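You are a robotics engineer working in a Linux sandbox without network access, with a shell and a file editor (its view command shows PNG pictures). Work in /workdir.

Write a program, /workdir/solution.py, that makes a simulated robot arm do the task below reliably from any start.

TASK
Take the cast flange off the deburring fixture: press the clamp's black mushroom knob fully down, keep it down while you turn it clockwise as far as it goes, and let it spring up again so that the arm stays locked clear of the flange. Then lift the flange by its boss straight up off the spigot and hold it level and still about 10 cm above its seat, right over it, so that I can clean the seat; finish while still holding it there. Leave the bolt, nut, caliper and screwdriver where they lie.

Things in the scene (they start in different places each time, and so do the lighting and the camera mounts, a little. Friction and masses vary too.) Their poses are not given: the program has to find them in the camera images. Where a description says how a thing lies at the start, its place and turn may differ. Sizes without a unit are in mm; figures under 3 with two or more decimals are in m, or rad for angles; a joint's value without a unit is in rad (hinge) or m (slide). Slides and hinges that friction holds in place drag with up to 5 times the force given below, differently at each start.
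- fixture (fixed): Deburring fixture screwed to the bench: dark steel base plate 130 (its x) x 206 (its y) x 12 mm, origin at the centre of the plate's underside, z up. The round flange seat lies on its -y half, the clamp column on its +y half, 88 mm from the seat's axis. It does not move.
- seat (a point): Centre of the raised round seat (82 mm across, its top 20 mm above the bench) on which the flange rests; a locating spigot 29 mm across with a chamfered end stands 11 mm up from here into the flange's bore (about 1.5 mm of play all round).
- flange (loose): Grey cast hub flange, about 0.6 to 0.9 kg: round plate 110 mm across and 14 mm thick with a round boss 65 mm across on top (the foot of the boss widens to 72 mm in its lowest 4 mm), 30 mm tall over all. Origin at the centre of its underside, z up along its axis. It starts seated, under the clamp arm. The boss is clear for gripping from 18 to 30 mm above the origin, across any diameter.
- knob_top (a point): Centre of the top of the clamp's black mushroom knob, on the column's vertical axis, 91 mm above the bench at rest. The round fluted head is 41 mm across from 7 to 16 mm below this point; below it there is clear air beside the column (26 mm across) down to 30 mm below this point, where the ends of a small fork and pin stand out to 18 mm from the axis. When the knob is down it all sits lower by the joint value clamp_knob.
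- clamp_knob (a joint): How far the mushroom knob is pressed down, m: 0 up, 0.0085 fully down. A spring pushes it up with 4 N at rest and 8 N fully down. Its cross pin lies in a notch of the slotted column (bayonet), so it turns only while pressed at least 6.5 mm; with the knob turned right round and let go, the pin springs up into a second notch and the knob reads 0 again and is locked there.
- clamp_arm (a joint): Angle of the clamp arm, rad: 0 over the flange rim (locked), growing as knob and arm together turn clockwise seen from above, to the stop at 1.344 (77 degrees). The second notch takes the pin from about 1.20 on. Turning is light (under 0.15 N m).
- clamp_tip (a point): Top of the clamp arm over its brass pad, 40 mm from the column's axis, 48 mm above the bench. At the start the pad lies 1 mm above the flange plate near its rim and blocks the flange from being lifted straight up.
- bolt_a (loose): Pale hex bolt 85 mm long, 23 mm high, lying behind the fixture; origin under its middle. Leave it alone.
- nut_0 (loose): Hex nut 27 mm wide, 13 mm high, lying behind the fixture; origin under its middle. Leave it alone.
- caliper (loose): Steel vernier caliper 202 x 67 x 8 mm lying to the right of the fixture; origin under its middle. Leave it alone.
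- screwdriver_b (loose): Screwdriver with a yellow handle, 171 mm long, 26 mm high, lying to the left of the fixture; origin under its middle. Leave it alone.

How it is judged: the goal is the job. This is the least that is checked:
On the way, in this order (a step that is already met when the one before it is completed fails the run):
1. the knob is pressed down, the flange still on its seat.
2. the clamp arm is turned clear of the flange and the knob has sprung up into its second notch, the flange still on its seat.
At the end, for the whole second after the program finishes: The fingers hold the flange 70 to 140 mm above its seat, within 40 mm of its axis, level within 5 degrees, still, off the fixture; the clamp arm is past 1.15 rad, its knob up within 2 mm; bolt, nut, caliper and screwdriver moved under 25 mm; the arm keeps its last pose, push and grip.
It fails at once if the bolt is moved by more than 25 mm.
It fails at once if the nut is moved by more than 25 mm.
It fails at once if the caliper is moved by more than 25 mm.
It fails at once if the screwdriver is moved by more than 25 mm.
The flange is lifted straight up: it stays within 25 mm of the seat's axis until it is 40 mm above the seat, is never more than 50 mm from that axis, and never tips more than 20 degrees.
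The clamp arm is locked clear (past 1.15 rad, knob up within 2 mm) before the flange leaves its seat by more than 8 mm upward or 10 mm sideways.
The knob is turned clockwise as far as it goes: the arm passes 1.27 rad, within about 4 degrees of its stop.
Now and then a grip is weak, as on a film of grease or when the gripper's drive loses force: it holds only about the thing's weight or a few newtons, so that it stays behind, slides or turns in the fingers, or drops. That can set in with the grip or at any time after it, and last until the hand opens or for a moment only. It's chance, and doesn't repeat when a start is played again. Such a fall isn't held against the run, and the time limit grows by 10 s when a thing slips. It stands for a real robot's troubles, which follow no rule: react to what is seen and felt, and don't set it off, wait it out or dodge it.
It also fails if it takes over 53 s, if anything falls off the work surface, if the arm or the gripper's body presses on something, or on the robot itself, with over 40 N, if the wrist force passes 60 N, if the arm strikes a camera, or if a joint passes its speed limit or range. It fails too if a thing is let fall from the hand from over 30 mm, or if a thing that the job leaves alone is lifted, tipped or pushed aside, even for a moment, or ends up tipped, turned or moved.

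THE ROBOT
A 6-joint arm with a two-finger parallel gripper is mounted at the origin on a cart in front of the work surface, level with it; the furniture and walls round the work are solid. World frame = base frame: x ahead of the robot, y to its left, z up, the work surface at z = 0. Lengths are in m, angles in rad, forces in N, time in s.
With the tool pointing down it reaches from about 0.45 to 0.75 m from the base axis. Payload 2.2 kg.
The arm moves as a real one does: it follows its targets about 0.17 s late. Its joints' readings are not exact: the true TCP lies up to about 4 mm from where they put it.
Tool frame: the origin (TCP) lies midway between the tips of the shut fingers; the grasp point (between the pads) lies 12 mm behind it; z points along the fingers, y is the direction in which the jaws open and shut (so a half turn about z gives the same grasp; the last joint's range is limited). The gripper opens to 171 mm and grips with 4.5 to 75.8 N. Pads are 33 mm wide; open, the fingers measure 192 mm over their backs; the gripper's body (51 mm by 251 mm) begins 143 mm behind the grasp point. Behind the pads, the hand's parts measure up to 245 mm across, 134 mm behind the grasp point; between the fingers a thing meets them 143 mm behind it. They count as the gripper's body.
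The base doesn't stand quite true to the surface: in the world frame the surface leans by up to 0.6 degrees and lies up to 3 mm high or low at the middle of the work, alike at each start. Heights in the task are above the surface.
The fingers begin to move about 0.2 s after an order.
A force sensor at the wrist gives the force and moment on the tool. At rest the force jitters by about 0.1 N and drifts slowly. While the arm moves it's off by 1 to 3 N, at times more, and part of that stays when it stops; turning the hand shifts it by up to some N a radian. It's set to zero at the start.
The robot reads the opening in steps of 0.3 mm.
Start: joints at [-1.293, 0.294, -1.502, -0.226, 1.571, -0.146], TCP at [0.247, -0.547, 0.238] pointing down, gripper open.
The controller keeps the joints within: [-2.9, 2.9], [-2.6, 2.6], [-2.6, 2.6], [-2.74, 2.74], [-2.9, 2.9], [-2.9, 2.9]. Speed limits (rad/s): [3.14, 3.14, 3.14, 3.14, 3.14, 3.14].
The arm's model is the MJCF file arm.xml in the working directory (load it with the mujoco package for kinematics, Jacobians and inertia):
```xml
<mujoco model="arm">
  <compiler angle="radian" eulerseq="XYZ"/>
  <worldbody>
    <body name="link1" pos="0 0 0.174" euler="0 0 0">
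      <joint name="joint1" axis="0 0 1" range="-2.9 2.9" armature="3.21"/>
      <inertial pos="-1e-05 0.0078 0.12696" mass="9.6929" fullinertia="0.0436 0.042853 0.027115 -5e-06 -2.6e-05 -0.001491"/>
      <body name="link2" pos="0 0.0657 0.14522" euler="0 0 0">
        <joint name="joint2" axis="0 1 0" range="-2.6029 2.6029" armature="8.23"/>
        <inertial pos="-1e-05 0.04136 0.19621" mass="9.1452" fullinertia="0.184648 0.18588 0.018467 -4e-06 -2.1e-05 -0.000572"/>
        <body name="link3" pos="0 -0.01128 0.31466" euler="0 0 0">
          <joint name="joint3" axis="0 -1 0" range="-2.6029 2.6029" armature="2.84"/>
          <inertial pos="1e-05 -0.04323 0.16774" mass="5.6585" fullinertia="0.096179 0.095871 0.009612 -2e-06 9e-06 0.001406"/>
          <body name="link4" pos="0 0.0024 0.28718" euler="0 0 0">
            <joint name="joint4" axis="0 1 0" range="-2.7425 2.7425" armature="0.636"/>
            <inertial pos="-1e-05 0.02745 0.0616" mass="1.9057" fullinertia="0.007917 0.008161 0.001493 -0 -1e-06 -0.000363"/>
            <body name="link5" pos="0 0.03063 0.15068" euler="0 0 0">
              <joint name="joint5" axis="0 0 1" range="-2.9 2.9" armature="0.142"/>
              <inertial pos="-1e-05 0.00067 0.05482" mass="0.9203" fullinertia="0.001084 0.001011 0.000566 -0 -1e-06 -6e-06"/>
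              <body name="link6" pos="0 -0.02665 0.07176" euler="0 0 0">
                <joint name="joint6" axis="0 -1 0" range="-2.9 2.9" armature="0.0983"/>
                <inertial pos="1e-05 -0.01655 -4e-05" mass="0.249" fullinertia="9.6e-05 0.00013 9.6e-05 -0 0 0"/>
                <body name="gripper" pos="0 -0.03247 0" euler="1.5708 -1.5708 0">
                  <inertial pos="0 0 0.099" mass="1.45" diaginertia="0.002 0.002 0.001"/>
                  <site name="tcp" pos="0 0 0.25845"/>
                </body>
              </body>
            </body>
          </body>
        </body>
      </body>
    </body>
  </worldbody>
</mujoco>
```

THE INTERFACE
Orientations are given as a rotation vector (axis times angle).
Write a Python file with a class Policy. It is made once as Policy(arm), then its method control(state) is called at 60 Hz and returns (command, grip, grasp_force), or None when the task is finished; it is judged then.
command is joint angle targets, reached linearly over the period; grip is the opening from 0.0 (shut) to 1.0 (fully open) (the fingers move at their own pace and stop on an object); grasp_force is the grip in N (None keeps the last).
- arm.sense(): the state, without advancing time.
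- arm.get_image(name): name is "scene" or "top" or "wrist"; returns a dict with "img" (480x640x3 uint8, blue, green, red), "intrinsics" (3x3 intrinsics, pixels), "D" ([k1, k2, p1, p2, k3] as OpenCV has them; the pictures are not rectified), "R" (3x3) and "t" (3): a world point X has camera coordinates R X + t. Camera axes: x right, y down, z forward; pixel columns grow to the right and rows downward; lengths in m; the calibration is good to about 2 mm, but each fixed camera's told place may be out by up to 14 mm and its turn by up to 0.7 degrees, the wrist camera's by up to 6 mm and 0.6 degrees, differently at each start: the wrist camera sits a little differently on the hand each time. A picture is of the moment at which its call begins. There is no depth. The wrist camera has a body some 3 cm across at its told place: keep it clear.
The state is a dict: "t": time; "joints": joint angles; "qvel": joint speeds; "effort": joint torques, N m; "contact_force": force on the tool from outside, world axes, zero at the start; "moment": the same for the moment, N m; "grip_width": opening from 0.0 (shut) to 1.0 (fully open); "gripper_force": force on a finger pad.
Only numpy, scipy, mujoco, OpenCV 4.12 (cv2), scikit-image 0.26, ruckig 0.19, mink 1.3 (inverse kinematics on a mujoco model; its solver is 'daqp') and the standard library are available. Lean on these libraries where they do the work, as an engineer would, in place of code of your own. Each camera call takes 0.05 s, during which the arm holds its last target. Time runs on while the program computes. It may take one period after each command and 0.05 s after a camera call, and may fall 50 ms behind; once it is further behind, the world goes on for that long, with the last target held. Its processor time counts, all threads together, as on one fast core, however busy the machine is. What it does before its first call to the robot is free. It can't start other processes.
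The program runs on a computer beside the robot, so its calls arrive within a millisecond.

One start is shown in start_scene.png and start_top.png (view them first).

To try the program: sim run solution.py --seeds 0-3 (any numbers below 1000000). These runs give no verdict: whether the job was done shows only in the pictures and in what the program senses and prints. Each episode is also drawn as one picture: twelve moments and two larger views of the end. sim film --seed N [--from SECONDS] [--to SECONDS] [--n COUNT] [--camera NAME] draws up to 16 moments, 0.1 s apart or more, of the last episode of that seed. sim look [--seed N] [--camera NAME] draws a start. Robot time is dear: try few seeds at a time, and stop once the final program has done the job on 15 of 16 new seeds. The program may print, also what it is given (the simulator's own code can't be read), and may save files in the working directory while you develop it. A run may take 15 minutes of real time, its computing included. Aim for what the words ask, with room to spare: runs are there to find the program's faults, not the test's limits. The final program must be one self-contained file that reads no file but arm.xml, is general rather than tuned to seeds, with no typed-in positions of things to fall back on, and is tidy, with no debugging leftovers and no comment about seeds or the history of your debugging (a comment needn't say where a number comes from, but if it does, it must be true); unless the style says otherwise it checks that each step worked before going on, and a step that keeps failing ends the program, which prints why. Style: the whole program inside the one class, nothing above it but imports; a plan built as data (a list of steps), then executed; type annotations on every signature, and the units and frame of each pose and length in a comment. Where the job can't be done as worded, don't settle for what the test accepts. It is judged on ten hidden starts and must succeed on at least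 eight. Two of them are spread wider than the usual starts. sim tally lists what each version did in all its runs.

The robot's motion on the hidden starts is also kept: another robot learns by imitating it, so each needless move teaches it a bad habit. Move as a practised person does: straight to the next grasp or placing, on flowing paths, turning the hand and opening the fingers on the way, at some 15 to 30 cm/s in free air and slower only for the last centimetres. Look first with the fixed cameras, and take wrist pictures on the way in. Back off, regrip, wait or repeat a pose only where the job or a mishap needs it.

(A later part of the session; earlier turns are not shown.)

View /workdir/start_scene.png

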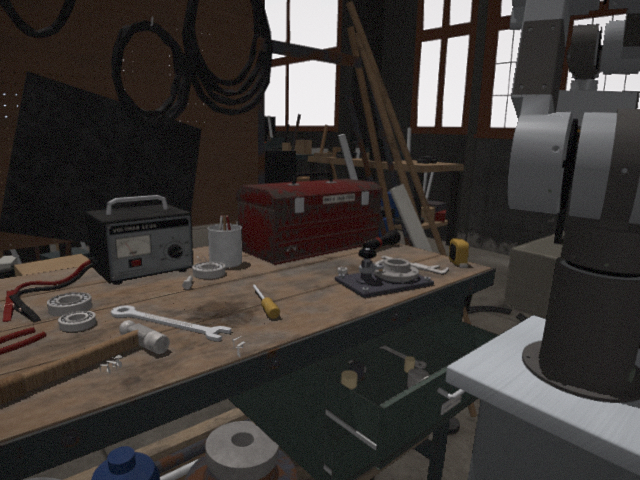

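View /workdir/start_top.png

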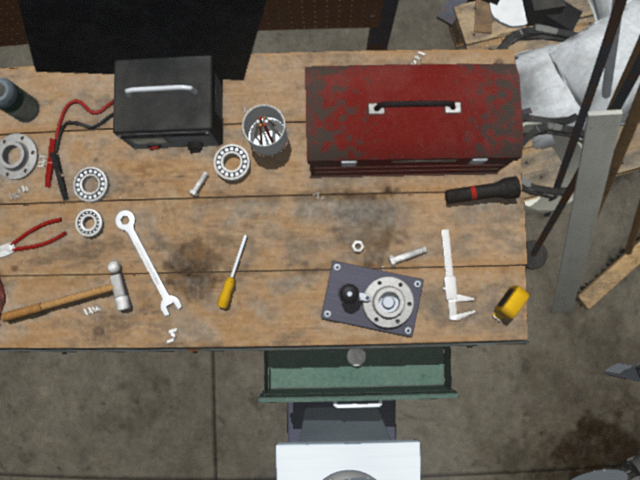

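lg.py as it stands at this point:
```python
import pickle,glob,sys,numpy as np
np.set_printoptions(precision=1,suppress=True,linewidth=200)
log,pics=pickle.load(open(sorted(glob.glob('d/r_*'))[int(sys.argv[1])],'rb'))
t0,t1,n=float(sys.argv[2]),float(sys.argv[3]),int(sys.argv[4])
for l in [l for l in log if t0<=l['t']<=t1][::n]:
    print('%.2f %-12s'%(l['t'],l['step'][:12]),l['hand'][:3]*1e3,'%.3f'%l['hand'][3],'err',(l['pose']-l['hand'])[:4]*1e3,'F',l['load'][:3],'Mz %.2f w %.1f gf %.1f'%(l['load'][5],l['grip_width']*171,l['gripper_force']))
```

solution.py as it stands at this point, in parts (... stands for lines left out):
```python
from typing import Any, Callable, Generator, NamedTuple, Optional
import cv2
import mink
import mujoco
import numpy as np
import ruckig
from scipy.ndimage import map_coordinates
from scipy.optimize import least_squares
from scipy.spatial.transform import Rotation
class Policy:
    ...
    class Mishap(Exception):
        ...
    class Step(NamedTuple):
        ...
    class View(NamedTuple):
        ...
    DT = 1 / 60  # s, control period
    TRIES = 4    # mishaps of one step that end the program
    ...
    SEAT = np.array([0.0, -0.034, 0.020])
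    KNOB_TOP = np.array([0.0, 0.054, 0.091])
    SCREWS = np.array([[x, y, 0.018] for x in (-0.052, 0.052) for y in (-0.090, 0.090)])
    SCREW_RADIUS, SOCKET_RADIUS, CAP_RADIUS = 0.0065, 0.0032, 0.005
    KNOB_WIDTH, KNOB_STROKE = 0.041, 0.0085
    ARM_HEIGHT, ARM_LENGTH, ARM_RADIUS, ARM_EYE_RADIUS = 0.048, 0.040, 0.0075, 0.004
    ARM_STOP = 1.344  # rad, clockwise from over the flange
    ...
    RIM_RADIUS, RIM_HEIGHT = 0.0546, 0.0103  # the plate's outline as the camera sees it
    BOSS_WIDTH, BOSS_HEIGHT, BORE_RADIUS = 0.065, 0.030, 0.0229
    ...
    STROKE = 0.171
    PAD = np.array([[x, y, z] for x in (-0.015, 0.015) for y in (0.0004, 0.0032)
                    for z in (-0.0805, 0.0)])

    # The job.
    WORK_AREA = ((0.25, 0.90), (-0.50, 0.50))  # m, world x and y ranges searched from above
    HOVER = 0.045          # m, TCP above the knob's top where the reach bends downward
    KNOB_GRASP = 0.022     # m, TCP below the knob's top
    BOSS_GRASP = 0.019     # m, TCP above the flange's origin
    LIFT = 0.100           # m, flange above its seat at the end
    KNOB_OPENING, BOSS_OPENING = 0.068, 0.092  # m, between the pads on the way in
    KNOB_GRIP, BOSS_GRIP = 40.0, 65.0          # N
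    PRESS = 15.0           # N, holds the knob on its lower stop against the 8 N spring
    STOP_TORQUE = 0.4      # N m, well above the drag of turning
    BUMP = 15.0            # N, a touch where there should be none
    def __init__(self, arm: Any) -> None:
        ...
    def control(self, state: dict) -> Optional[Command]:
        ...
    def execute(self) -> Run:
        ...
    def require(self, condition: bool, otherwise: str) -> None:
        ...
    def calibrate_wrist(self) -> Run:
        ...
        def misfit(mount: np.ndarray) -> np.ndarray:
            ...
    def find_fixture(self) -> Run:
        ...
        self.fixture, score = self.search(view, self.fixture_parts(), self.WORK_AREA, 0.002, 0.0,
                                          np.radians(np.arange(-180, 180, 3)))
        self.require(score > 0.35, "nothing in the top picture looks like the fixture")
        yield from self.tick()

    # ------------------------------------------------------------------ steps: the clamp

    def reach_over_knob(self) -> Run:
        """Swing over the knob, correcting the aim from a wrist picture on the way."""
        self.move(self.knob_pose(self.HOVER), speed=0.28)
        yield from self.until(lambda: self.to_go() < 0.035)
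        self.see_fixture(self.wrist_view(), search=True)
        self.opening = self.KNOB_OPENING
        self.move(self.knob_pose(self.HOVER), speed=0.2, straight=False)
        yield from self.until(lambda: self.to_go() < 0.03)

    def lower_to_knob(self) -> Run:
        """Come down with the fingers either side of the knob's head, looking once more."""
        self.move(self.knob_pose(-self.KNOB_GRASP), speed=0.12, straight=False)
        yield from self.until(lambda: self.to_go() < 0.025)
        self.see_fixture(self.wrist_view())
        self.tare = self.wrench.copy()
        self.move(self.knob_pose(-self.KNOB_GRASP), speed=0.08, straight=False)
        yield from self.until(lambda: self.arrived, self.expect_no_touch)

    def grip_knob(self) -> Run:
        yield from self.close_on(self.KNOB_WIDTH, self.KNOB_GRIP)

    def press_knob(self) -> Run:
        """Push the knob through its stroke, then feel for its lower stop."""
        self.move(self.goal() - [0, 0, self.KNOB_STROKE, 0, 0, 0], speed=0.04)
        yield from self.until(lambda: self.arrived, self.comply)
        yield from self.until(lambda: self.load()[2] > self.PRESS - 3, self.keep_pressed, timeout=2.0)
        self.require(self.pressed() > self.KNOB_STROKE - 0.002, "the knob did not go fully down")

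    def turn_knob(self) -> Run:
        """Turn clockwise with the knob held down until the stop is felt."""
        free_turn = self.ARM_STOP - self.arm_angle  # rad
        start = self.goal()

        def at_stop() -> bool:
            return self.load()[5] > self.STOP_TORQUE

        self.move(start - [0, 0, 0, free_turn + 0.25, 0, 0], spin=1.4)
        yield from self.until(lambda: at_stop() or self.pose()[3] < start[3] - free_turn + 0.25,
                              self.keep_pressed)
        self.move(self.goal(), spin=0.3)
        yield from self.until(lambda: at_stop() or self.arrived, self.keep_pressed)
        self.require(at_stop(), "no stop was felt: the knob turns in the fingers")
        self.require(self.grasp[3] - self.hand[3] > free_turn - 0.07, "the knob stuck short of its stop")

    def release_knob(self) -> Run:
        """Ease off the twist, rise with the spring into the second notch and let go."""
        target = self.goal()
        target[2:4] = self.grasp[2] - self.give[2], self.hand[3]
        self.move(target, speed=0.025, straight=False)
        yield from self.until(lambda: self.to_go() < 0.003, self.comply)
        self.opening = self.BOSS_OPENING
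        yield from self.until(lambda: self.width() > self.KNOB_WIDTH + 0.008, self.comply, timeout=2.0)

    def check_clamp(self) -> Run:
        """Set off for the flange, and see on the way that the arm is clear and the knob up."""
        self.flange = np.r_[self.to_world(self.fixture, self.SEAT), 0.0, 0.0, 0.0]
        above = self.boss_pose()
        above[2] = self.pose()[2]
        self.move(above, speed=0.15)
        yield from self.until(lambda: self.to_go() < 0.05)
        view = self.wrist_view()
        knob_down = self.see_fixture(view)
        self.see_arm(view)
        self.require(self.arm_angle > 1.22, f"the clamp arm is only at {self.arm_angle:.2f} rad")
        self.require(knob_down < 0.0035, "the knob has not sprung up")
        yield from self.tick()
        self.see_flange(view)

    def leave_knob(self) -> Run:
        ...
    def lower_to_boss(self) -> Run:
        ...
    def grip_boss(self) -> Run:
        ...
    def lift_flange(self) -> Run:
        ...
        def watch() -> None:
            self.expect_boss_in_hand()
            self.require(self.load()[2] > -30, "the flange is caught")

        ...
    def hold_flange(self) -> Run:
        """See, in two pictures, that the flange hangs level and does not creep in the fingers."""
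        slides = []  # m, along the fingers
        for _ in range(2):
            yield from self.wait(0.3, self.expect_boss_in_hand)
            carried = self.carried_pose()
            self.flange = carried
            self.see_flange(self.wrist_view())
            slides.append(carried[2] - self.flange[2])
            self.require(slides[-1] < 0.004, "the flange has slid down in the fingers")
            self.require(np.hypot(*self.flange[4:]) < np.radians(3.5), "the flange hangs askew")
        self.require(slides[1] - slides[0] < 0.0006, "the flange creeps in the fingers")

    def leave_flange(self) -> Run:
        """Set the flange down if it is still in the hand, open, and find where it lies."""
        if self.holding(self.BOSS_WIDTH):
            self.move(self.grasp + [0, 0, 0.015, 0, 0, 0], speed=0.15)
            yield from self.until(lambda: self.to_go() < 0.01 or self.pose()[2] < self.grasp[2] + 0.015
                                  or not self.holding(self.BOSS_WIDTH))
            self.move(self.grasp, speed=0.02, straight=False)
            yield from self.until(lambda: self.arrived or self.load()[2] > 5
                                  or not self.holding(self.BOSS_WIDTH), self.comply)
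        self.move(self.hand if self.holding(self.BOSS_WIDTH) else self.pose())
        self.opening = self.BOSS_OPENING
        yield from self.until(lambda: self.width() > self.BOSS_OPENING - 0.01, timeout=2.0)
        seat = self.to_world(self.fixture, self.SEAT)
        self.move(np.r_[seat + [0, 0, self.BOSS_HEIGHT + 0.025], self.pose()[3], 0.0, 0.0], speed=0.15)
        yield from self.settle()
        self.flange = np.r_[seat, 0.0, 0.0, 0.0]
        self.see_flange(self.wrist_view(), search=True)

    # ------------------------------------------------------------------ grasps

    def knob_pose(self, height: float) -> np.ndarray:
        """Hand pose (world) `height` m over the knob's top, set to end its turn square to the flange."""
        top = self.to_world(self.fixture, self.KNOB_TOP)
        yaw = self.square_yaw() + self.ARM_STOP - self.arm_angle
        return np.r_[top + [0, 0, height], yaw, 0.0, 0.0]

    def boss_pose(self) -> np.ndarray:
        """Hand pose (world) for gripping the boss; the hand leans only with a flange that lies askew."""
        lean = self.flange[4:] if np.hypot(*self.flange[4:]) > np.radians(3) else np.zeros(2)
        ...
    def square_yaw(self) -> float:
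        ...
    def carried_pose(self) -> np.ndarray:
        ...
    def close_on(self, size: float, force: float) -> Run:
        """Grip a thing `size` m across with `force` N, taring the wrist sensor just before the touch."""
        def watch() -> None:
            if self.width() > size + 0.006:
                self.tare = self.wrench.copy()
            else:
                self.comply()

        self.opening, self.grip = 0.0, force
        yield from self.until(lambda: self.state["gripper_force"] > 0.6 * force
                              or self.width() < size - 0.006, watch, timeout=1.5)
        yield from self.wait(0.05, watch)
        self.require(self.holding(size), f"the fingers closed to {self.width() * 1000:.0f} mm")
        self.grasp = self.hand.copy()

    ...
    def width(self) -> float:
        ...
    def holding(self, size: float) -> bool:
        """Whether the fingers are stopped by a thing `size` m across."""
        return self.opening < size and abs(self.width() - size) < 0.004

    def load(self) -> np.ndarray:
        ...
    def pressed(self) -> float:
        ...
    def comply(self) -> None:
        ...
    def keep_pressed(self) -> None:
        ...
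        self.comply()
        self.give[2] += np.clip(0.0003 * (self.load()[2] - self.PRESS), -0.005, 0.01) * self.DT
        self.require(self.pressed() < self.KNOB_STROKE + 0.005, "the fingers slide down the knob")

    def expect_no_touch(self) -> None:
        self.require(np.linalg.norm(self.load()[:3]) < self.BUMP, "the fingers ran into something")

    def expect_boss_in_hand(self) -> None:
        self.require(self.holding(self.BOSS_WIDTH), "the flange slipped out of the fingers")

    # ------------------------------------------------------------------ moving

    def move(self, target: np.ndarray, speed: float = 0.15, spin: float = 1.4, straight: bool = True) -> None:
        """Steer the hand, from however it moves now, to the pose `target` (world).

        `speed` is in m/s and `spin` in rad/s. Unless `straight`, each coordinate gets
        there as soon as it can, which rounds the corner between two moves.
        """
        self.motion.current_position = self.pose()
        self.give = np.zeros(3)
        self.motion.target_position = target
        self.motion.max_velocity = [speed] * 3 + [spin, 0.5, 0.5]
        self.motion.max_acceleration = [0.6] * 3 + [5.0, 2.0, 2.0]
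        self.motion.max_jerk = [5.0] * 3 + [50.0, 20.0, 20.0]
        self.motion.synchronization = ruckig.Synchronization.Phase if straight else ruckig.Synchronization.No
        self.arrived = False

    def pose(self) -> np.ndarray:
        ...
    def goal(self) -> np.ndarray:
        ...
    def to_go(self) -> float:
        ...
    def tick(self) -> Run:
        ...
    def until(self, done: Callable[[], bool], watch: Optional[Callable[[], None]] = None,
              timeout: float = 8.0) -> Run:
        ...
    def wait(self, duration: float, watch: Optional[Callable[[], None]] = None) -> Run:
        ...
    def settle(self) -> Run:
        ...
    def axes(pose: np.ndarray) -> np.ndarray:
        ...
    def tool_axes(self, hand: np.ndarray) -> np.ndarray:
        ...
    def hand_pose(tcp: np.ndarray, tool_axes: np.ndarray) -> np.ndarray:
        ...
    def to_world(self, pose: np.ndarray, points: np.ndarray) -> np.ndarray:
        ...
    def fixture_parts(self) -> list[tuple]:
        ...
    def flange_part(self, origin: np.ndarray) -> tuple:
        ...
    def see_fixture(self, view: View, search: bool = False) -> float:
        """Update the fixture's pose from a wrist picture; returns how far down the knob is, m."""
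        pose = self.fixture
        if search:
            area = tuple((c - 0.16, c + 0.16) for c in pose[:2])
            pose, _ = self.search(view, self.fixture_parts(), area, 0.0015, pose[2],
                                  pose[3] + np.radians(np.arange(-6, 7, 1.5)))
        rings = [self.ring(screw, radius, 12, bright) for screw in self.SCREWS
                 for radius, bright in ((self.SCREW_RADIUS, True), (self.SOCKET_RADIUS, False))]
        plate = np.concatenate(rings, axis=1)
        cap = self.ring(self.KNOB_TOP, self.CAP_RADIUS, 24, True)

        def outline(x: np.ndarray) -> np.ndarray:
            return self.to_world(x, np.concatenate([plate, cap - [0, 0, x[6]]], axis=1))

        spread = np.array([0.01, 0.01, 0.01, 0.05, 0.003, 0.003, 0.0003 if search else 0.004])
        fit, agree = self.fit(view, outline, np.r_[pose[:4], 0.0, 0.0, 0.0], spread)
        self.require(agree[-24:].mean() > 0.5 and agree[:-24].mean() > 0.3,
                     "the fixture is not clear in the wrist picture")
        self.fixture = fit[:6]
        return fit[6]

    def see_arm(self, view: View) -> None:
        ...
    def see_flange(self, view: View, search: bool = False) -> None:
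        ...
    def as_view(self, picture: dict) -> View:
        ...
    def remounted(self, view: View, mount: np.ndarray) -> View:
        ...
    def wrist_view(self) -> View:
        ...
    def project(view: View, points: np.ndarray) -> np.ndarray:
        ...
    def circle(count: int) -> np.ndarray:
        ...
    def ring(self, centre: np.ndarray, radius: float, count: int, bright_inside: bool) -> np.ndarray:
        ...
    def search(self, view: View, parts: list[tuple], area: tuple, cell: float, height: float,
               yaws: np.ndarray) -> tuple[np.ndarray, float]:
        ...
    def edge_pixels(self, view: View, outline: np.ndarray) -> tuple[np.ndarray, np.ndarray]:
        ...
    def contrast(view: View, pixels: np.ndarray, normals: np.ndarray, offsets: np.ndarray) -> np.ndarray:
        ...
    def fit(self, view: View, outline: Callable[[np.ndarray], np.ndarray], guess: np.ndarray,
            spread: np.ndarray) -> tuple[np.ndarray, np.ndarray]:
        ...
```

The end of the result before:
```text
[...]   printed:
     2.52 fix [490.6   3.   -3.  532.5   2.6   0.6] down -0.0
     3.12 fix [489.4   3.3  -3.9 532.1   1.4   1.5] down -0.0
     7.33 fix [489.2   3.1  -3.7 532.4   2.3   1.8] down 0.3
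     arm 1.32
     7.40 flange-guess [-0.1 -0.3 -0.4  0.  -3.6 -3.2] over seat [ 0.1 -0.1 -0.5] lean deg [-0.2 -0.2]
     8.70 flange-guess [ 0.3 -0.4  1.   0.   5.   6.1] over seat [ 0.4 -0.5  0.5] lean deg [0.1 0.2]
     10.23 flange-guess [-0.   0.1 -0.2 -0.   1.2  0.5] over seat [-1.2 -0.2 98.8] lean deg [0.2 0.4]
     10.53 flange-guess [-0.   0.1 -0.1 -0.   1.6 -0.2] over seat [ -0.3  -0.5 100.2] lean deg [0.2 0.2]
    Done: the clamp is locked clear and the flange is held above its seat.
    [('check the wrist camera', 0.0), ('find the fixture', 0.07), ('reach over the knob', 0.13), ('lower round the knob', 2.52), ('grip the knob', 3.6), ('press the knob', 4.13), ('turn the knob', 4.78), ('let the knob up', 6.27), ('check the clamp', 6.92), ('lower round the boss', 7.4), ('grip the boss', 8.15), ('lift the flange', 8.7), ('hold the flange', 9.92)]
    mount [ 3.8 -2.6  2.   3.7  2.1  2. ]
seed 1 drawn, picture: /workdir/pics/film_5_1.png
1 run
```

```bash
cd /workdir; python lg.py -1 2.3 11 4
```

View /workdir/pics/film_5_1.png

```text
2.30 reach over t [408.1 -63.3 159. ] -0.010 err [ 16.1  51.  -10.5 119.6] F [3.8 5.6 0.8] Mz 0.09 w 171.1 gf 0.0
2.37 reach over t [413.7 -44.4 155.3] 0.034 err [ 16.7  50.4  -9.7 118.5] F [2.6 5.9 0.7] Mz 0.09 w 171.1 gf 0.0
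2.43 reach over t [419.8 -25.8 152.2] 0.078 err [ 16.3  48.3  -9.2 113.6] F [1.6 4.6 0.5] Mz 0.09 w 171.1 gf 0.0
2.50 reach over t [426.   -7.6 149.4] 0.122 err [ 14.7  44.1  -8.6 103.4] F [2.5 6.1 0.1] Mz 0.10 w 171.1 gf 0.0
2.62 lower round  [435.   20.8 144.6] 0.188 err [ 9.8 27.  -5.8 66.4] F [2.7 8.7 1. ] Mz 0.12 w 171.1 gf 0.0
2.68 lower round  [438.1  30.9 142.5] 0.213 err [11.4 25.5 -6.8 71.2] F [1.9 6.3 0.7] Mz 0.11 w 171.1 gf 0.0
2.75 lower round  [441.9  41.  141.2] 0.238 err [ 12.9  21.4 -10.9  64.1] F [1.2 6.2 1.2] Mz 0.10 w 171.1 gf 0.0
2.82 lower round  [446.7  49.8 139.2] 0.264 err [ 12.9  15.8 -16.4  41.3] F [0.7 6.7 1.9] Mz 0.11 w 168.1 gf 0.0
2.88 lower round  [452.   57.  135.5] 0.284 err [ 10.5   9.3 -20.7  21.6] F [1.2 7.8 1.3] Mz 0.12 w 161.4 gf 0.0
2.95 lower round  [456.6  61.9 129.5] 0.296 err [  6.6   2.3 -22.7   9.9] F [0.9 7.4 1.2] Mz 0.11 w 153.1 gf 0.0
3.02 lower round  [459.8  64.4 122. ] 0.302 err [  3.4  -4.2 -23.1   3.9] F [1.2 7.5 0.2] Mz 0.11 w 144.7 gf 0.0
3.08 lower round  [462.3  64.3 114.5] 0.305 err [  0.9  -8.9 -23.7   0.7] F [ 1.6  7.1 -0.2] Mz 0.11 w 136.3 gf 0.0
3.20 lower round  [463.4  59.9 100.7] 0.307 err [ -0.3  -8.4 -17.7  -1.7] F [ 0.3 -0.3 -0.7] Mz 0.00 w 121.6 gf 0.0
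3.27 lower round  [462.7  57.2  94. ] 0.307 err [ -0.3  -7.6 -17.8  -1.7] F [-0.5 -0.1 -1.9] Mz -0.00 w 113.3 gf 0.0
3.33 lower round  [464.1  54.3  89.3] 0.307 err [ -1.9  -4.8 -17.6  -1.6] F [-0.8 -0.2 -0.5] Mz -0.00 w 104.6 gf 0.0
3.40 lower round  [464.   52.2  83.4] 0.306 err [ -1.9  -2.5 -14.9  -1.2] F [-0.4 -1.2  0. ] Mz 0.00 w 96.2 gf 0.0
3.47 lower round  [463.   51.2  77.5] 0.306 err [ -0.8  -1.5 -11.4  -1. ] F [-0.6 -0.6 -0.2] Mz 0.00 w 87.9 gf 0.0
3.53 lower round  [462.7  50.8  73.2] 0.306 err [-0.6 -1.1 -8.  -1.1] F [-1.4 -0.3 -0.8] Mz 0.00 w 79.5 gf 0.0
3.60 grip the kno [462.8  50.5  70.1] 0.306 err [-0.6 -0.8 -4.9 -1. ] F [0. 0. 0.] Mz 0.00 w 71.5 gf 0.0
3.67 grip the kno [462.5  50.3  67.8] 0.306 err [-0.4 -0.6 -2.6 -0.9] F [0. 0. 0.] Mz 0.00 w 68.8 gf 0.0
3.73 grip the kno [462.5  50.2  66.7] 0.306 err [-0.3 -0.4 -1.6 -0.7] F [0. 0. 0.] Mz 0.00 w 68.2 gf 0.0
3.80 grip the kno [462.7  50.   66.5] 0.306 err [-0.6 -0.3 -1.3 -0.6] F [0. 0. 0.] Mz 0.00 w 68.2 gf 0.0
3.87 grip the kno [462.8  49.9  66.3] 0.306 err [-0.7 -0.2 -1.1 -0.4] F [0. 0. 0.] Mz 0.00 w 63.8 gf 0.0
3.93 grip the kno [462.7  49.9  66.1] 0.306 err [-0.6 -0.1 -0.9 -0.3] F [0. 0. 0.] Mz 0.00 w 56.1 gf 0.0
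4.00 grip the kno [462.6  49.8  65.8] 0.305 err [-0.4 -0.1 -0.7 -0.2] F [0. 0. 0.] Mz 0.00 w 48.1 gf 0.0
4.07 grip the kno [462.4  49.8  65.7] 0.305 err [-0.3 -0.1 -0.5 -0.1] F [0.1 0.  0.1] Mz -0.00 w 39.8 gf 0.0
4.13 press the kn [462.5  49.6  65.6] 0.306 err [-0.4  0.1 -0.5 -0.2] F [-0.2 -0.3  0.8] Mz 0.02 w 38.8 gf 40.0
4.20 press the kn [462.5  49.6  65.6] 0.305 err [-0.4  0.1 -0.9 -0.2] F [-0.8 -0.3  1.7] Mz 0.03 w 38.8 gf 40.0
4.27 press the kn [462.6  49.6  65.6] 0.306 err [-0.4  0.1 -2.9 -0.2] F [-1.4 -0.3  2.8] Mz 0.03 w 38.8 gf 40.0
4.33 press the kn [462.6  49.6  65.2] 0.306 err [-0.4  0.1 -5.1 -0.3] F [-2.2 -0.2  3.7] Mz 0.02 w 38.8 gf 40.0
4.40 press the kn [462.6  49.6  64. ] 0.306 err [-0.4  0.1 -6.2 -0.3] F [-2.9 -0.2  4.7] Mz 0.01 w 38.8 gf 40.0
4.47 press the kn [462.6  49.6  61.9] 0.306 err [-0.4  0.1 -5.1 -0.3] F [-3.1 -0.4  5.2] Mz 0.01 w 38.8 gf 40.0
4.53 press the kn [462.5  49.6  59.6] 0.305 err [-0.4  0.1 -3.  -0.2] F [-2.5 -0.2  6.1] Mz 0.02 w 38.8 gf 40.0
4.60 press the kn [462.5  49.6  58.1] 0.305 err [-0.4  0.1 -1.6 -0.2] F [-2.2 -0.3  6.9] Mz 0.02 w 38.8 gf 40.0
4.67 press the kn [462.5  49.6  57.3] 0.305 err [-0.4  0.1 -1.  -0.2] F [-2.8 -0.5  7.4] Mz 0.02 w 38.8 gf 40.0
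4.73 press the kn [462.6  49.6  57. ] 0.305 err [-0.5  0.1 -0.8 -0.2] F [-4.7 -0.3  9.7] Mz 0.01 w 38.8 gf 40.0
4.80 turn the kno [462.7  49.6  57. ] 0.306 err [-0.6  0.1 -0.8 -0.6] F [-7.6  0.2 13.7] Mz -0.00 w 38.8 gf 40.0
4.87 turn the kno [462.8  49.6  56.9] 0.306 err [-0.7  0.1 -0.8 -8.6] F [-9.5  0.1 16.5] Mz -0.00 w 38.8 gf 40.0
4.93 turn the kno [462.8  49.6  56.9] 0.305 err [ -0.8   0.1  -0.7 -35.9] F [-10.9   0.1  18.1] Mz 0.01 w 38.8 gf 40.0
5.00 turn the kno [462.8  49.6  56.9] 0.297 err [ -0.9   0.1  -0.7 -77.9] F [-11.3  -0.4  18.7] Mz 0.06 w 38.8 gf 40.0
5.07 turn the kno [462.8  49.6  56.9] 0.276 err [  -1.     0.1   -0.6 -128.9] F [-11.1  -0.4  18.6] Mz 0.07 w 38.8 gf 40.0
5.13 turn the kno [462.8  49.6  56.9] 0.237 err [  -1.1    0.1   -0.5 -179.4] F [-10.1  -0.2  18.5] Mz 0.09 w 38.8 gf 40.0
5.20 turn the kno [462.8  49.5  56.9] 0.180 err [  -1.2    0.2   -0.4 -215.2] F [-9.8 -0.6 18.6] Mz 0.09 w 38.8 gf 40.0
5.27 turn the kno [462.8  49.5  56.9] 0.107 err [  -1.2    0.2   -0.4 -235.3] F [-9.  -0.6 17.4] Mz 0.09 w 38.8 gf 40.0
5.33 turn the kno [462.7  49.4  57. ] 0.024 err [  -1.3    0.3   -0.4 -245.7] F [-8.6 -1.8 17. ] Mz 0.08 w 38.8 gf 40.0
5.40 turn the kno [462.7  49.4  57. ] -0.064 err [  -1.2    0.3   -0.4 -250.9] F [-7.1 -2.7 14.8] Mz 0.08 w 38.8 gf 40.0
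5.47 turn the kno [462.7  49.3  57. ] -0.155 err [  -1.2    0.4   -0.4 -253.5] F [-5.6 -2.8 13.4] Mz 0.06 w 38.8 gf 40.0
5.53 turn the kno [462.6  49.3  57. ] -0.247 err [  -1.2    0.5   -0.5 -254.7] F [-4.8 -3.3 13.4] Mz 0.06 w 38.8 gf 40.0
5.60 turn the kno [462.6  49.2  57. ] -0.340 err [  -1.1    0.5   -0.5 -255.3] F [-4.4 -3.2 12.9] Mz 0.05 w 38.8 gf 40.0
5.67 turn the kno [462.6  49.1  57. ] -0.433 err [  -1.1    0.6   -0.5 -255.5] F [-4.7 -4.  12.9] Mz 0.05 w 38.8 gf 40.0
5.73 turn the kno [462.6  49.1  57. ] -0.526 err [  -1.1    0.6   -0.6 -255.7] F [-5.8 -4.1 13.2] Mz 0.04 w 38.8 gf 40.0
5.80 turn the kno [462.5  49.   57. ] -0.620 err [  -1.1    0.7   -0.6 -254.7] F [-5.8 -4.6 13.9] Mz 0.03 w 38.8 gf 40.0
5.87 turn the kno [462.5  49.   57. ] -0.713 err [  -1.     0.8   -0.6 -242.7] F [-6.4 -5.3 14.9] Mz 0.02 w 38.8 gf 40.0
5.93 turn the kno [462.5  48.9  57. ] -0.804 err [  -1.     0.8   -0.6 -211.8] F [-7.7 -5.6 15.5] Mz 0.00 w 38.8 gf 40.0
6.00 turn the kno [462.4  48.9  57. ] -0.886 err [  -1.1    0.8   -0.5 -167.1] F [-9.3 -6.8 16.6] Mz -0.02 w 38.8 gf 40.0
6.07 turn the kno [462.4  48.8  56.9] -0.954 err [  -1.1    0.8   -0.5 -115.4] F [-8.7 -6.9 18.1] Mz -0.03 w 38.8 gf 40.0
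6.13 turn the kno [462.4  48.8  56.9] -1.004 err [ -1.1   0.9  -0.4 -70. ] F [-9.1 -6.3 18.2] Mz -0.04 w 38.8 gf 40.0
6.20 turn the kno [462.3  48.8  56.9] -1.036 err [ -1.1   0.8  -0.4 -45.6] F [-9.5 -6.5 18.3] Mz -0.05 w 38.8 gf 40.0
6.27 let the knob [462.3  48.8  57. ] -1.050 err [ -1.2   0.8  -0.3 -49.6] F [-8.8 -6.8 17. ] Mz 0.57 w 38.8 gf 40.0
6.33 let the knob [462.2  48.8  57. ] -1.063 err [ -1.2   0.8   0.1 -54. ] F [-7.1 -7.3 13.9] Mz 1.19 w 38.8 gf 40.0
6.40 let the knob [462.3  48.6  57.1] -1.079 err [ -1.2   1.    1.5 -39.3] F [-4.7 -8.  10.7] Mz 1.33 w 38.8 gf 40.0
6.47 let the knob [462.3  48.5  57.4] -1.093 err [-1.2  1.1  2.9 -7.1] F [-2.2 -8.5  7.7] Mz 1.44 w 38.8 gf 40.0
6.53 let the knob [462.2  48.5  58.3] -1.097 err [-1.2  1.   3.7 23.1] F [-0.7 -8.8  6.9] Mz 1.43 w 38.8 gf 40.0
6.60 let the knob [462.2  48.5  59.6] -1.092 err [-1.2  0.9  4.  37.4] F [ 0.3 -8.4  6.4] Mz 1.21 w 38.8 gf 40.0
6.67 let the knob [462.2  48.5  61.2] -1.082 err [-1.2  0.9  3.9 31.4] F [ 0.7 -8.3  6. ] Mz 0.55 w 38.8 gf 40.0
6.73 let the knob [462.2  48.5  62.7] -1.071 err [-1.2  0.8  2.7 20.5] F [ 0.8 -8.4  5.4] Mz -0.07 w 38.8 gf 40.0
6.80 let the knob [462.3  48.6  64.2] -1.061 err [-1.2  0.8  1.2 10.9] F [ 1.5 -7.6  4. ] Mz -0.15 w 39.4 gf 8.0
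6.87 let the knob [460.1  49.6  63.5] -1.055 err [ 1.  -0.3  2.   5. ] F [-0.3 -6.   0.4] Mz -0.11 w 44.8 gf 0.0
6.93 check the cl [459.6  49.4  63.5] -1.053 err [ 1.5 -0.1  1.9  3. ] F [-1.5 -6.4 -0.6] Mz -0.10 w 52.5 gf 0.0
7.00 check the cl [460.2  49.5  64.2] -1.051 err [ 1.7 -1.1  1.2  2.3] F [-0.7 -6.3  0.5] Mz -0.10 w 60.8 gf 0.0
7.07 check the cl [460.1  49.4  64.3] -1.050 err [ 4.6 -3.9  1.1  2.2] F [-0.7 -6.5  0. ] Mz -0.10 w 69.2 gf 0.0
7.13 check the cl [461.   48.8  64.8] -1.049 err [ 8.3 -8.9  0.7  1.7] F [-1.5 -5.7  0.3] Mz -0.11 w 77.5 gf 0.0
7.20 check the cl [463.6  46.8  65.6] -1.048 err [ 10.4 -15.   -0.2   1.2] F [-1.9 -5.4  0. ] Mz -0.11 w 85.9 gf 0.0
7.27 check the cl [467.4  42.5  65.9] -1.047 err [ 11.5 -20.4  -0.4   1.1] F [-1.3 -6.   0. ] Mz -0.11 w 90.6 gf 0.0
7.33 check the cl [471.6  35.9  65.7] -1.046 err [ 12.1 -23.9  -0.3   1.4] F [-1.4 -6.3  0.3] Mz -0.11 w 91.6 gf 0.0
7.45 lower round  [479.   21.5  65.4] -1.047 err [  9.8 -19.5   0.    5.5] F [-0.2 -7.5  0.7] Mz -0.11 w 91.9 gf 0.0
7.52 lower round  [481.9  15.4  65.1] -1.045 err [ 12.8 -23.2   0.3   6.5] F [-1.  -6.1  0.9] Mz -0.11 w 91.9 gf 0.0
7.58 lower round  [485.8   7.3  65. ] -1.043 err [ 14.7 -23.4   0.3   4.2] F [-0.3 -0.1 -0.2] Mz -0.00 w 91.9 gf 0.0
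7.65 lower round  [491.2  -1.5  65.3] -1.041 err [ 13.4 -20.5  -1.2   2.6] F [-0.1 -0.5 -0.1] Mz 0.00 w 91.9 gf 0.0
7.72 lower round  [497.  -10.2  65.4] -1.041 err [  9.2 -15.1  -4.9   2.2] F [ 0.8 -1.2  0.6] Mz 0.00 w 91.9 gf 0.0
7.78 lower round  [501.9 -17.2  64.8] -1.040 err [  4.5  -9.  -10.1   2. ] F [ 1.1 -1.9  1.5] Mz 0.00 w 91.9 gf 0.0
7.85 lower round  [504.6 -21.8  62.1] -1.040 err [  1.9  -4.4 -14.    1.8] F [ 0.6 -0.7  1.4] Mz 0.00 w 91.9 gf 0.0
7.92 lower round  [505.6 -24.2  57.5] -1.040 err [  0.9  -2.  -15.7   1.2] F [ 0.6 -0.9  0.9] Mz 0.00 w 91.9 gf 0.0
7.98 lower round  [506.2 -25.3  51.8] -1.039 err [  0.3  -1.  -14.6   0.5] F [ 1.  -0.4  0.8] Mz 0.00 w 91.9 gf 0.0
8.05 lower round  [506.4 -25.7  45.8] -1.038 err [  0.   -0.5 -10.8  -0. ] F [0.5 0.3 0.2] Mz 0.00 w 91.9 gf 0.0
8.12 lower round  [505.7 -25.8  40. ] -1.038 err [ 0.8 -0.5 -5.4 -0.2] F [ 0.5  0.1 -0.2] Mz 0.00 w 91.9 gf 0.0
8.18 grip the bos [505.2 -25.7  36.3] -1.038 err [ 1.3 -0.5 -1.6 -0.4] F [0. 0. 0.] Mz 0.00 w 91.9 gf 0.0
8.25 grip the bos [505.6 -25.9  35. ] -1.038 err [ 0.9 -0.4 -0.3 -0.4] F [0. 0. 0.] Mz 0.00 w 91.9 gf 0.0
8.32 grip the bos [506.5 -26.1  35.1] -1.038 err [ 0.  -0.2 -0.5 -0.4] F [0. 0. 0.] Mz 0.00 w 91.9 gf 0.0
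8.38 grip the bos [507.  -26.2  35.5] -1.038 err [-0.5 -0.1 -0.8 -0.4] F [0. 0. 0.] Mz 0.00 w 90.6 gf 0.0
8.45 grip the bos [507.  -26.2  35.5] -1.038 err [-0.6 -0.  -0.8 -0.3] F [0. 0. 0.] Mz 0.00 w 84.2 gf 0.0
8.52 grip the bos [506.9 -26.3  35.3] -1.038 err [-0.4 -0.  -0.7 -0.3] F [0. 0. 0.] Mz 0.00 w 76.2 gf 0.0
8.58 grip the bos [506.8 -26.3  35.1] -1.038 err [-0.3  0.  -0.5 -0.2] F [-0.1  0.  -0.1] Mz 0.00 w 67.8 gf 0.0
8.65 grip the bos [506.8 -26.3  35.1] -1.038 err [-0.3 -0.  -0.4 -0.1] F [-0.8  0.3  0.8] Mz -0.00 w 63.2 gf 64.5
8.77 lift the fla [506.8 -26.3  35.1] -1.038 err [-0.3  0.  -0.4 -0.1] F [-2.   0.3  3. ] Mz -0.00 w 63.2 gf 64.6
8.83 lift the fla [506.8 -26.3  35.1] -1.038 err [-0.3  0.   0.4 -0.1] F [-2.6  0.4  4.1] Mz -0.01 w 63.2 gf 64.6
8.90 lift the fla [506.8 -26.3  35.1] -1.038 err [-0.3  0.   3.1 -0.1] F [-2.5  0.6  4.4] Mz -0.00 w 63.2 gf 64.6
8.97 lift the fla [506.7 -26.2  35.1] -1.039 err [-0.2 -0.   7.   0.1] F [ 0.8 -0.2  0.3] Mz 0.00 w 63.2 gf 64.4
9.03 lift the fla [504.7 -25.8  35.2] -1.039 err [ 1.7 -0.4 10.8  0.3] F [ 1.5 -0.8 -4. ] Mz -0.01 w 63.2 gf 64.3
9.10 lift the fla [504.4 -25.2  37.7] -1.039 err [ 2.  -1.1 12.5  0.2] F [  6.3  -0.4 -10.5] Mz 0.01 w 63.2 gf 64.3
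9.17 lift the fla [504.3 -25.2  41.3] -1.039 err [ 2.1 -1.  14.1  0.1] F [ 4.3 -0.2 -9.3] Mz 0.01 w 63.2 gf 64.3
9.23 lift the fla [503.3 -25.6  44.8] -1.039 err [ 3.2 -0.6 18.2  0.2] F [ 1.3 -0.2 -8.5] Mz 0.01 w 63.2 gf 64.3
9.30 lift the fla [502.6 -25.5  49.1] -1.039 err [ 3.9 -0.7 23.7  0.3] F [  0.1   0.3 -10. ] Mz 0.00 w 63.2 gf 64.3
9.37 lift the fla [503.  -25.5  55.8] -1.039 err [ 3.5 -0.7 27.6  0.2] F [ 0.  -0.4 -9.8] Mz 0.00 w 63.2 gf 64.3
9.43 lift the fla [503.1 -25.7  64.2] -1.039 err [ 3.3 -0.5 29.9  0.2] F [-0.1 -0.  -9.7] Mz 0.00 w 63.2 gf 64.3
9.50 lift the fla [503.4 -25.6  73.8] -1.039 err [ 3.1 -0.6 30.9  0.1] F [-0.2  0.3 -9.9] Mz 0.00 w 63.2 gf 64.3
9.57 lift the fla [503.7 -25.8  84.3] -1.039 err [ 2.7 -0.5 30.8  0.2] F [ 0.1  0.4 -8.8] Mz 0.01 w 63.2 gf 64.3
9.63 lift the fla [504.  -25.8  95. ] -1.039 err [ 2.4 -0.4 29.   0.1] F [-0.3  0.  -8.5] Mz 0.00 w 63.2 gf 64.3
9.70 lift the fla [504.2 -25.8 105.5] -1.039 err [ 2.3 -0.4 24.8  0.1] F [ 0.4 -0.4 -8.2] Mz 0.01 w 63.2 gf 64.3
9.77 lift the fla [504.6 -25.9 115.2] -1.039 err [ 1.9 -0.3 18.6  0.1] F [ 0.2 -0.2 -7.4] Mz 0.00 w 63.2 gf 64.4
9.83 lift the fla [505.1 -26.  123.3] -1.038 err [ 1.4 -0.2 11.8  0. ] F [ 0.6 -0.4 -6.8] Mz 0.00 w 63.2 gf 64.4
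9.90 lift the fla [505.2 -26.1 128.8] -1.039 err [ 1.2 -0.1  6.3  0.1] F [ 0.2 -0.4 -7.1] Mz 0.00 w 63.2 gf 64.4
9.97 hold the fla [505.2 -26.  131.8] -1.038 err [ 1.2 -0.2  3.4  0.1] F [-0.  -0.1 -7.9] Mz 0.00 w 63.2 gf 64.4
10.03 hold the fla [505.1 -26.1 132.8] -1.039 err [ 1.4 -0.1  2.4  0.1] F [ 0.2 -0.1 -8.3] Mz 0.00 w 63.2 gf 64.3
10.10 hold the fla [504.8 -26.  132.9] -1.039 err [ 1.6 -0.2  2.2  0.1] F [ 0.3 -0.1 -8.8] Mz -0.00 w 63.2 gf 64.3
10.17 hold the fla [504.8 -26.  133.1] -1.039 err [ 1.6 -0.2  2.1  0.1] F [ 0.  -0.1 -8.8] Mz 0.00 w 63.2 gf 64.3
10.23 hold the fla [505.2 -26.1 133.5] -1.039 err [ 1.2 -0.1  1.7  0.2] F [ 0.2 -0.3 -8.6] Mz 0.01 w 63.2 gf 64.3
10.35 hold the fla [505.8 -26.2 134.3] -1.039 err [0.6 0.  0.8 0.2] F [ 0.3 -0.4 -8.7] Mz 0.01 w 63.2 gf 64.3
10.42 hold the fla [506.  -26.2 134.6] -1.039 err [0.5 0.  0.6 0.1] F [ 0.3 -0.  -8.8] Mz 0.00 w 63.2 gf 64.3
10.48 hold the fla [506.1 -26.3 134.7] -1.039 err [0.4 0.1 0.5 0.1] F [ 0.2 -0.1 -8.7] Mz 0.01 w 63.2 gf 64.3
```

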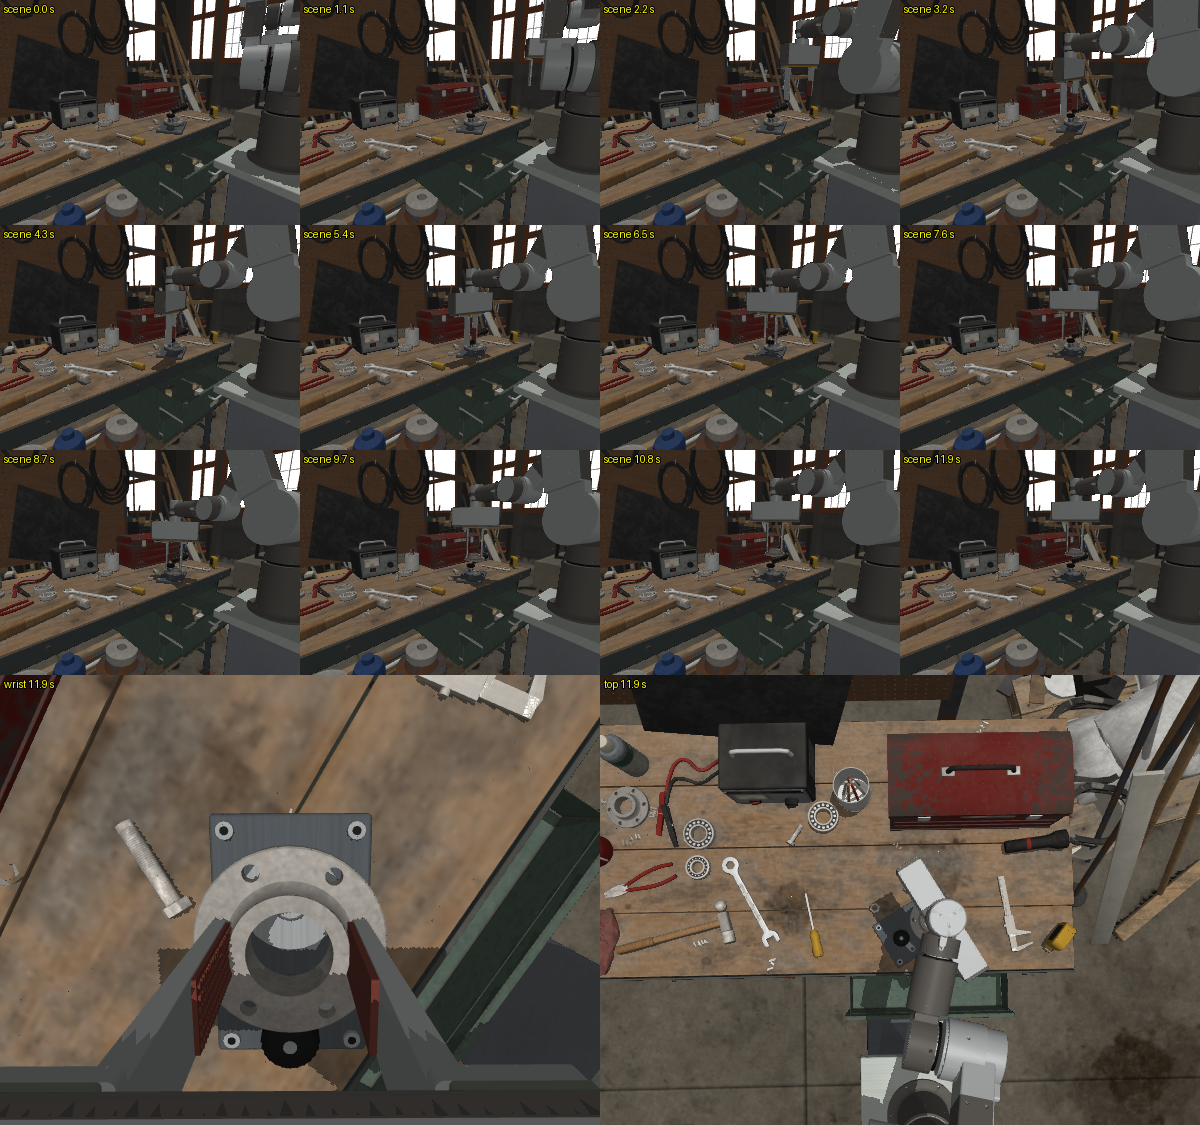

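```bash
cd /workdir; python - <<'E'
s=open('solution.py').read()
def rep(a,b):
    global s
    assert s.count(a)==1,a
    s=s.replace(a,b)
def between(a,b,new):
    global s
    i=s.index(a);j=s.index(b,i);s=s[:i]+new+s[j:]
between("    def reach_over_knob","    def grip_knob",'''    def reach_over_knob(self) -> Run:
        """Swing over the knob, correcting the aim from a wrist picture before slowing down."""
        self.move(self.knob_pose(self.HOVER), speed=0.26)
        yield from self.until(lambda: self.to_go() < 0.095)
        self.see_fixture(self.wrist_view(), search=True)
        self.opening = self.KNOB_OPENING
        self.move(self.knob_pose(self.HOVER), speed=0.26)
        yield from self.until(lambda: self.to_go() < 0.025)

    def lower_to_knob(self) -> Run:
        """Come down with the fingers either side of the knob's head, looking once more."""
        self.move(self.knob_pose(-self.KNOB_GRASP), speed=0.14, straight=False)
        yield from self.until(lambda: self.to_go() < 0.03)
        self.see_fixture(self.wrist_view())
        self.tare = self.wrench.copy()
        self.move(self.knob_pose(-self.KNOB_GRASP), speed=0.1, straight=False)
        yield from self.until(lambda: self.arrived, self.expect_no_touch)

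''')
between("    def turn_knob","    def check_clamp",'''    def turn_knob(self) -> Run:
        """Turn clockwise with the knob held down, creeping at the end until the stop is felt."""
        def at_stop() -> bool:
            return self.load()[5] > self.STOP_TORQUE

        free_turn = self.ARM_STOP - self.arm_angle  # rad
        for angle, spin in ((free_turn, 1.4), (0.15, 0.15)):
            self.move(self.goal() - [0, 0, 0, angle, 0, 0], spin=spin)
            yield from self.until(lambda: at_stop() or self.arrived, self.keep_pressed)
        self.require(at_stop(), "no stop was felt: the knob turns in the fingers")
        self.require(self.grasp[3] - self.hand[3] > free_turn - 0.06, "the knob stuck short of its stop")

    def release_knob(self) -> Run:
        """Ease off the twist, start to rise with the spring and let go."""
        target = self.pose() + [0, 0, self.KNOB_STROKE, 0, 0, 0]
        target[3] = self.hand[3]
        self.move(target, speed=0.025, straight=False)
        yield from self.until(lambda: self.to_go() < self.KNOB_STROKE - 0.002, self.comply)
        self.opening = self.BOSS_OPENING
        yield from self.until(lambda: self.width() > self.KNOB_WIDTH + 0.004, self.comply, timeout=2.0)

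''')
between("    def leave_flange","    # ------------------------------------------------------------------ grasps",'''    def leave_flange(self) -> Run:
        """Set the flange down if it is still in the hand, open, and find where it lies."""
        def lost() -> bool:
            return not self.holding(self.BOSS_WIDTH)

        seat = self.to_world(self.fixture, self.SEAT)
        if not lost():
            clear = self.grasp[2] + 0.022  # m, world z of the TCP with the flange just off the spigot
            self.move(np.r_[self.grasp[:2], min(clear, self.pose()[2]), self.grasp[3:]], straight=False)
            yield from self.until(lambda: self.to_go() < 0.003 or lost())
        if not lost():
            self.move(self.grasp, speed=0.015, straight=False)
            yield from self.until(lambda: self.arrived or self.load()[2] > 3 or lost(), self.comply)
        rest = self.hand.copy()
        if lost():
            rest[2] = max(self.pose()[2], seat[2] + self.BOSS_HEIGHT + 0.02)
        self.move(rest, straight=False)
        self.opening = self.BOSS_OPENING
        yield from self.until(lambda: self.width() > self.BOSS_OPENING - 0.003, timeout=2.0)
        yield from self.settle()
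        self.flange = np.r_[seat, 0.0, 0.0, 0.0]
        self.see_flange(self.wrist_view(), search=True)

''')
rep('''        yield from self.until(lambda: self.state["gripper_force"] > 0.6 * force
                              or self.width() < size - 0.006, watch, timeout=1.5)
        yield from self.wait(0.05, watch)
        self.require(self.holding(size), f"the fingers closed to {self.width() * 1000:.0f} mm")
''','''        yield from self.until(lambda: self.state["gripper_force"] > 2.0 or self.width() < size - 0.008,
                              watch, timeout=2.0)
        yield from self.wait(0.08, watch)
        self.expect_grip(size)
''')
rep('''        """Whether the fingers are stopped by a thing `size` m across."""
        return self.opening < size and abs(self.width() - size) < 0.004''','''        """Whether the fingers are stopped by a thing `size` m across; squeezing reads a little narrow."""
        return self.opening < size and -0.006 < self.width() - size < 0.003''')
rep('''    def expect_boss_in_hand(self) -> None:
        self.require(self.holding(self.BOSS_WIDTH), "the flange slipped out of the fingers")
''','''    def expect_grip(self, size: float) -> None:
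        """Insist on a firm grip of a thing `size` m across."""
        self.require(self.holding(size), f"the fingers are {self.width() * 1000:.0f} mm apart, not on the part")
        self.require(self.state["gripper_force"] > 0.4 * self.grip, "the grip is weak")
''')
rep("            self.expect_boss_in_hand()\n","            self.expect_grip(self.BOSS_WIDTH)\n")
rep("self.wait(0.3, self.expect_boss_in_hand)","self.wait(0.3, lambda: self.expect_grip(self.BOSS_WIDTH))")
rep('''        self.require(agree[-24:].mean() > 0.5 and agree[:-24].mean() > 0.3,
                     "the fixture is not clear in the wrist picture")''','''        self.require(agree[:-24].mean() > 0.25, "the fixture's screws are not clear in the wrist picture")
        self.require(search or agree[-24:].mean() > 0.5, "the knob is not clear in the wrist picture")''')
rep("[0.6] * 3 + [5.0, 2.0, 2.0]","[0.8] * 3 + [5.0, 2.0, 2.0]")
rep("[5.0] * 3 + [50.0","[8.0] * 3 + [50.0")
rep("BOSS_GRASP = 0.019 ","BOSS_GRASP = 0.020 ")
open('solution.py','w').write(s)
E
cat > touch_tail.py <<'E'
Dbg=Policy
class Policy(Dbg):
    BOSS_OPENING=0.082
    def grip_boss(s):
        yield from s.wait(.5); s.tare=s.wrench.copy()
        s.move(s.pose()-[0,0,.012,0,0,0],speed=.004)
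        yield from s.until(lambda: s.arrived or s.load()[2]>3)
        print('TOUCH: TCP over seat, mm',(s.hand[2]-s.to_world(s.fixture,s.SEAT)[2])*1e3,s.load())
        s.move(s.boss_pose(),speed=.05); yield from s.settle()
        yield from super().grip_boss()
E
cat solution.py dbg_tail.py touch_tail.py > dbg.py; sim run dbg.py --seeds 2-3
python - <<'E'
import pickle,glob,cv2,numpy as np
o=pickle.load(open(sorted(glob.glob('d/p0_*'))[0],'rb'));c=o['scene']
im=cv2.resize(c['img'],None,fx=4,fy=4,interpolation=cv2.INTER_CUBIC);im=(255*(im/255.)**.6).astype('uint8')
for z in (0,.1,.15,.186,.206):
    uv=cv2.projectPoints(np.array([[.735,.09,z],[.735,-.38,z]]),cv2.Rodrigues(c['R'])[0],c['t'],c['intrinsics'],c['D'])[0][:,0]*4
    cv2.line(im,tuple(uv[0].astype(int)),tuple(uv[1].astype(int)),(0,255,0));cv2.putText(im,str(z),tuple(uv[1].astype(int)),0,.6,(0,255,0))
cv2.imwrite('m.png',im[640:1200,860:1760])
E
```

View /workdir/m.png

```text
seed 2: ran (13.88 s)
  peaks (forces smoothed over 0.04 s; joint_speed as a share of its limit): {'wrist_N': 21.19, 'joint_speed': 0.45}
  printed:
     2.18 fix [ 559.5  -35.8   -2.8 -494.7    0.2  -13.1] down 0.0
     2.88 fix [ 557.7  -35.2   -5.5 -495.     1.9    0.9] down 0.8
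     7.07 fix [ 557.1  -35.8   -5.2 -495.6    4.5    1.3] down -0.2
     arm 1.34
     7.13 flange-guess [-0.6 -0.7  1.   0.   6.7  0.8] over seat [-0.  -0.   0.8] lean deg [0.4 0. ]
    TOUCH: TCP over seat, mm 15.278478946538014 [-2.10014675  0.10755772  3.69746121  0.20563016  0.76039444  0.01485862]
     10.80 flange-guess [-0.4  0.1  0.5  0.  -0.4 -1.3] over seat [-0.4  0.   1.4] lean deg [ 0.4 -0. ]
     12.23 flange-guess [  0.4   0.1  -0.3   0.    3.7 -14.7] over seat [-1.   0.5 98.9] lean deg [ 0.6 -0.7]
     12.53 flange-guess [ 0.2  0.2 -0.5  0.   4.8 -9.3] over seat [-0.3  0.6 99.8] lean deg [ 0.7 -0.5]
    Done: the clamp is locked clear and the flange is held above its seat.
    [('check the wrist camera', 0.0), ('find the fixture', 0.07), ('reach over the knob', 0.13), ('lower round the knob', 2.48), ('grip the knob', 3.42), ('press the knob', 3.97), ('turn the knob', 4.6), ('let the knob up', 6.25), ('check the clamp', 6.7), ('lower round the boss', 7.13), ('grip the boss', 7.8), ('lift the flange', 10.8), ('hold the flange', 11.92)]
    mount [-0.7 -5.2  0.1 -1.3 -2.3 -7.2]
seed 3: ran (14.02 s, 0.05 s of it while the program computed)
  peaks (forces smoothed over 0.04 s; joint_speed as a share of its limit): {'wrist_N': 21.82, 'joint_speed': 0.45}
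  printed:
     2.20 fix [485.4 -28.   -2.4  93.    1.   -0. ] down 0.1
     2.98 fix [483.4 -26.9  -3.8  92.    3.2   1. ] down 0.4
     7.15 fix [483.4 -27.1  -3.3  91.5   1.4  -0.3] down 1.1
     arm 1.32
     7.22 flange-guess [-0.1 -0.1 -0.1  0.   9.2  3. ] over seat [-0.   0.1 -0.7] lean deg [0.5 0.2]
    TOUCH: TCP over seat, mm 13.836275559854272 [-1.86582546  1.16255241  3.800589    0.17152832  0.70281423 -0.04962797]
     10.92 flange-guess [ 0.1 -1.1  1.7  0.  -5.2 -0.8] over seat [ 0.  -1.1  1. ] lean deg [0.2 0.1]
     12.37 flange-guess [-0.  -0.1  0.2  0.   3.6  0.6] over seat [ -1.2  -1.1 100.5] lean deg [0.4 0.3]
     12.67 flange-guess [ 0.  -0.   0.   0.   2.6  0.2] over seat [ -0.3  -1.2 101.4] lean deg [0.3 0.2]
    Done: the clamp is locked clear and the flange is held above its seat.
    [('check the wrist camera', 0.0), ('find the fixture', 0.07), ('reach over the knob', 0.18), ('lower round the knob', 2.58), ('grip the knob', 3.5), ('press the knob', 4.07), ('turn the knob', 4.67), ('let the knob up', 6.3), ('check the clamp', 6.75), ('lower round the boss', 7.22), ('grip the boss', 7.93), ('lift the flange', 10.92), ('hold the flange', 12.05)]
    mount [-0.8 -0.9  4.1  1.8  4.4 -0.4]
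seed 2 drawn, picture: /workdir/pics/film_7_2.png
seed 3 drawn, picture: /workdir/pics/film_7_3.png
2 run
```

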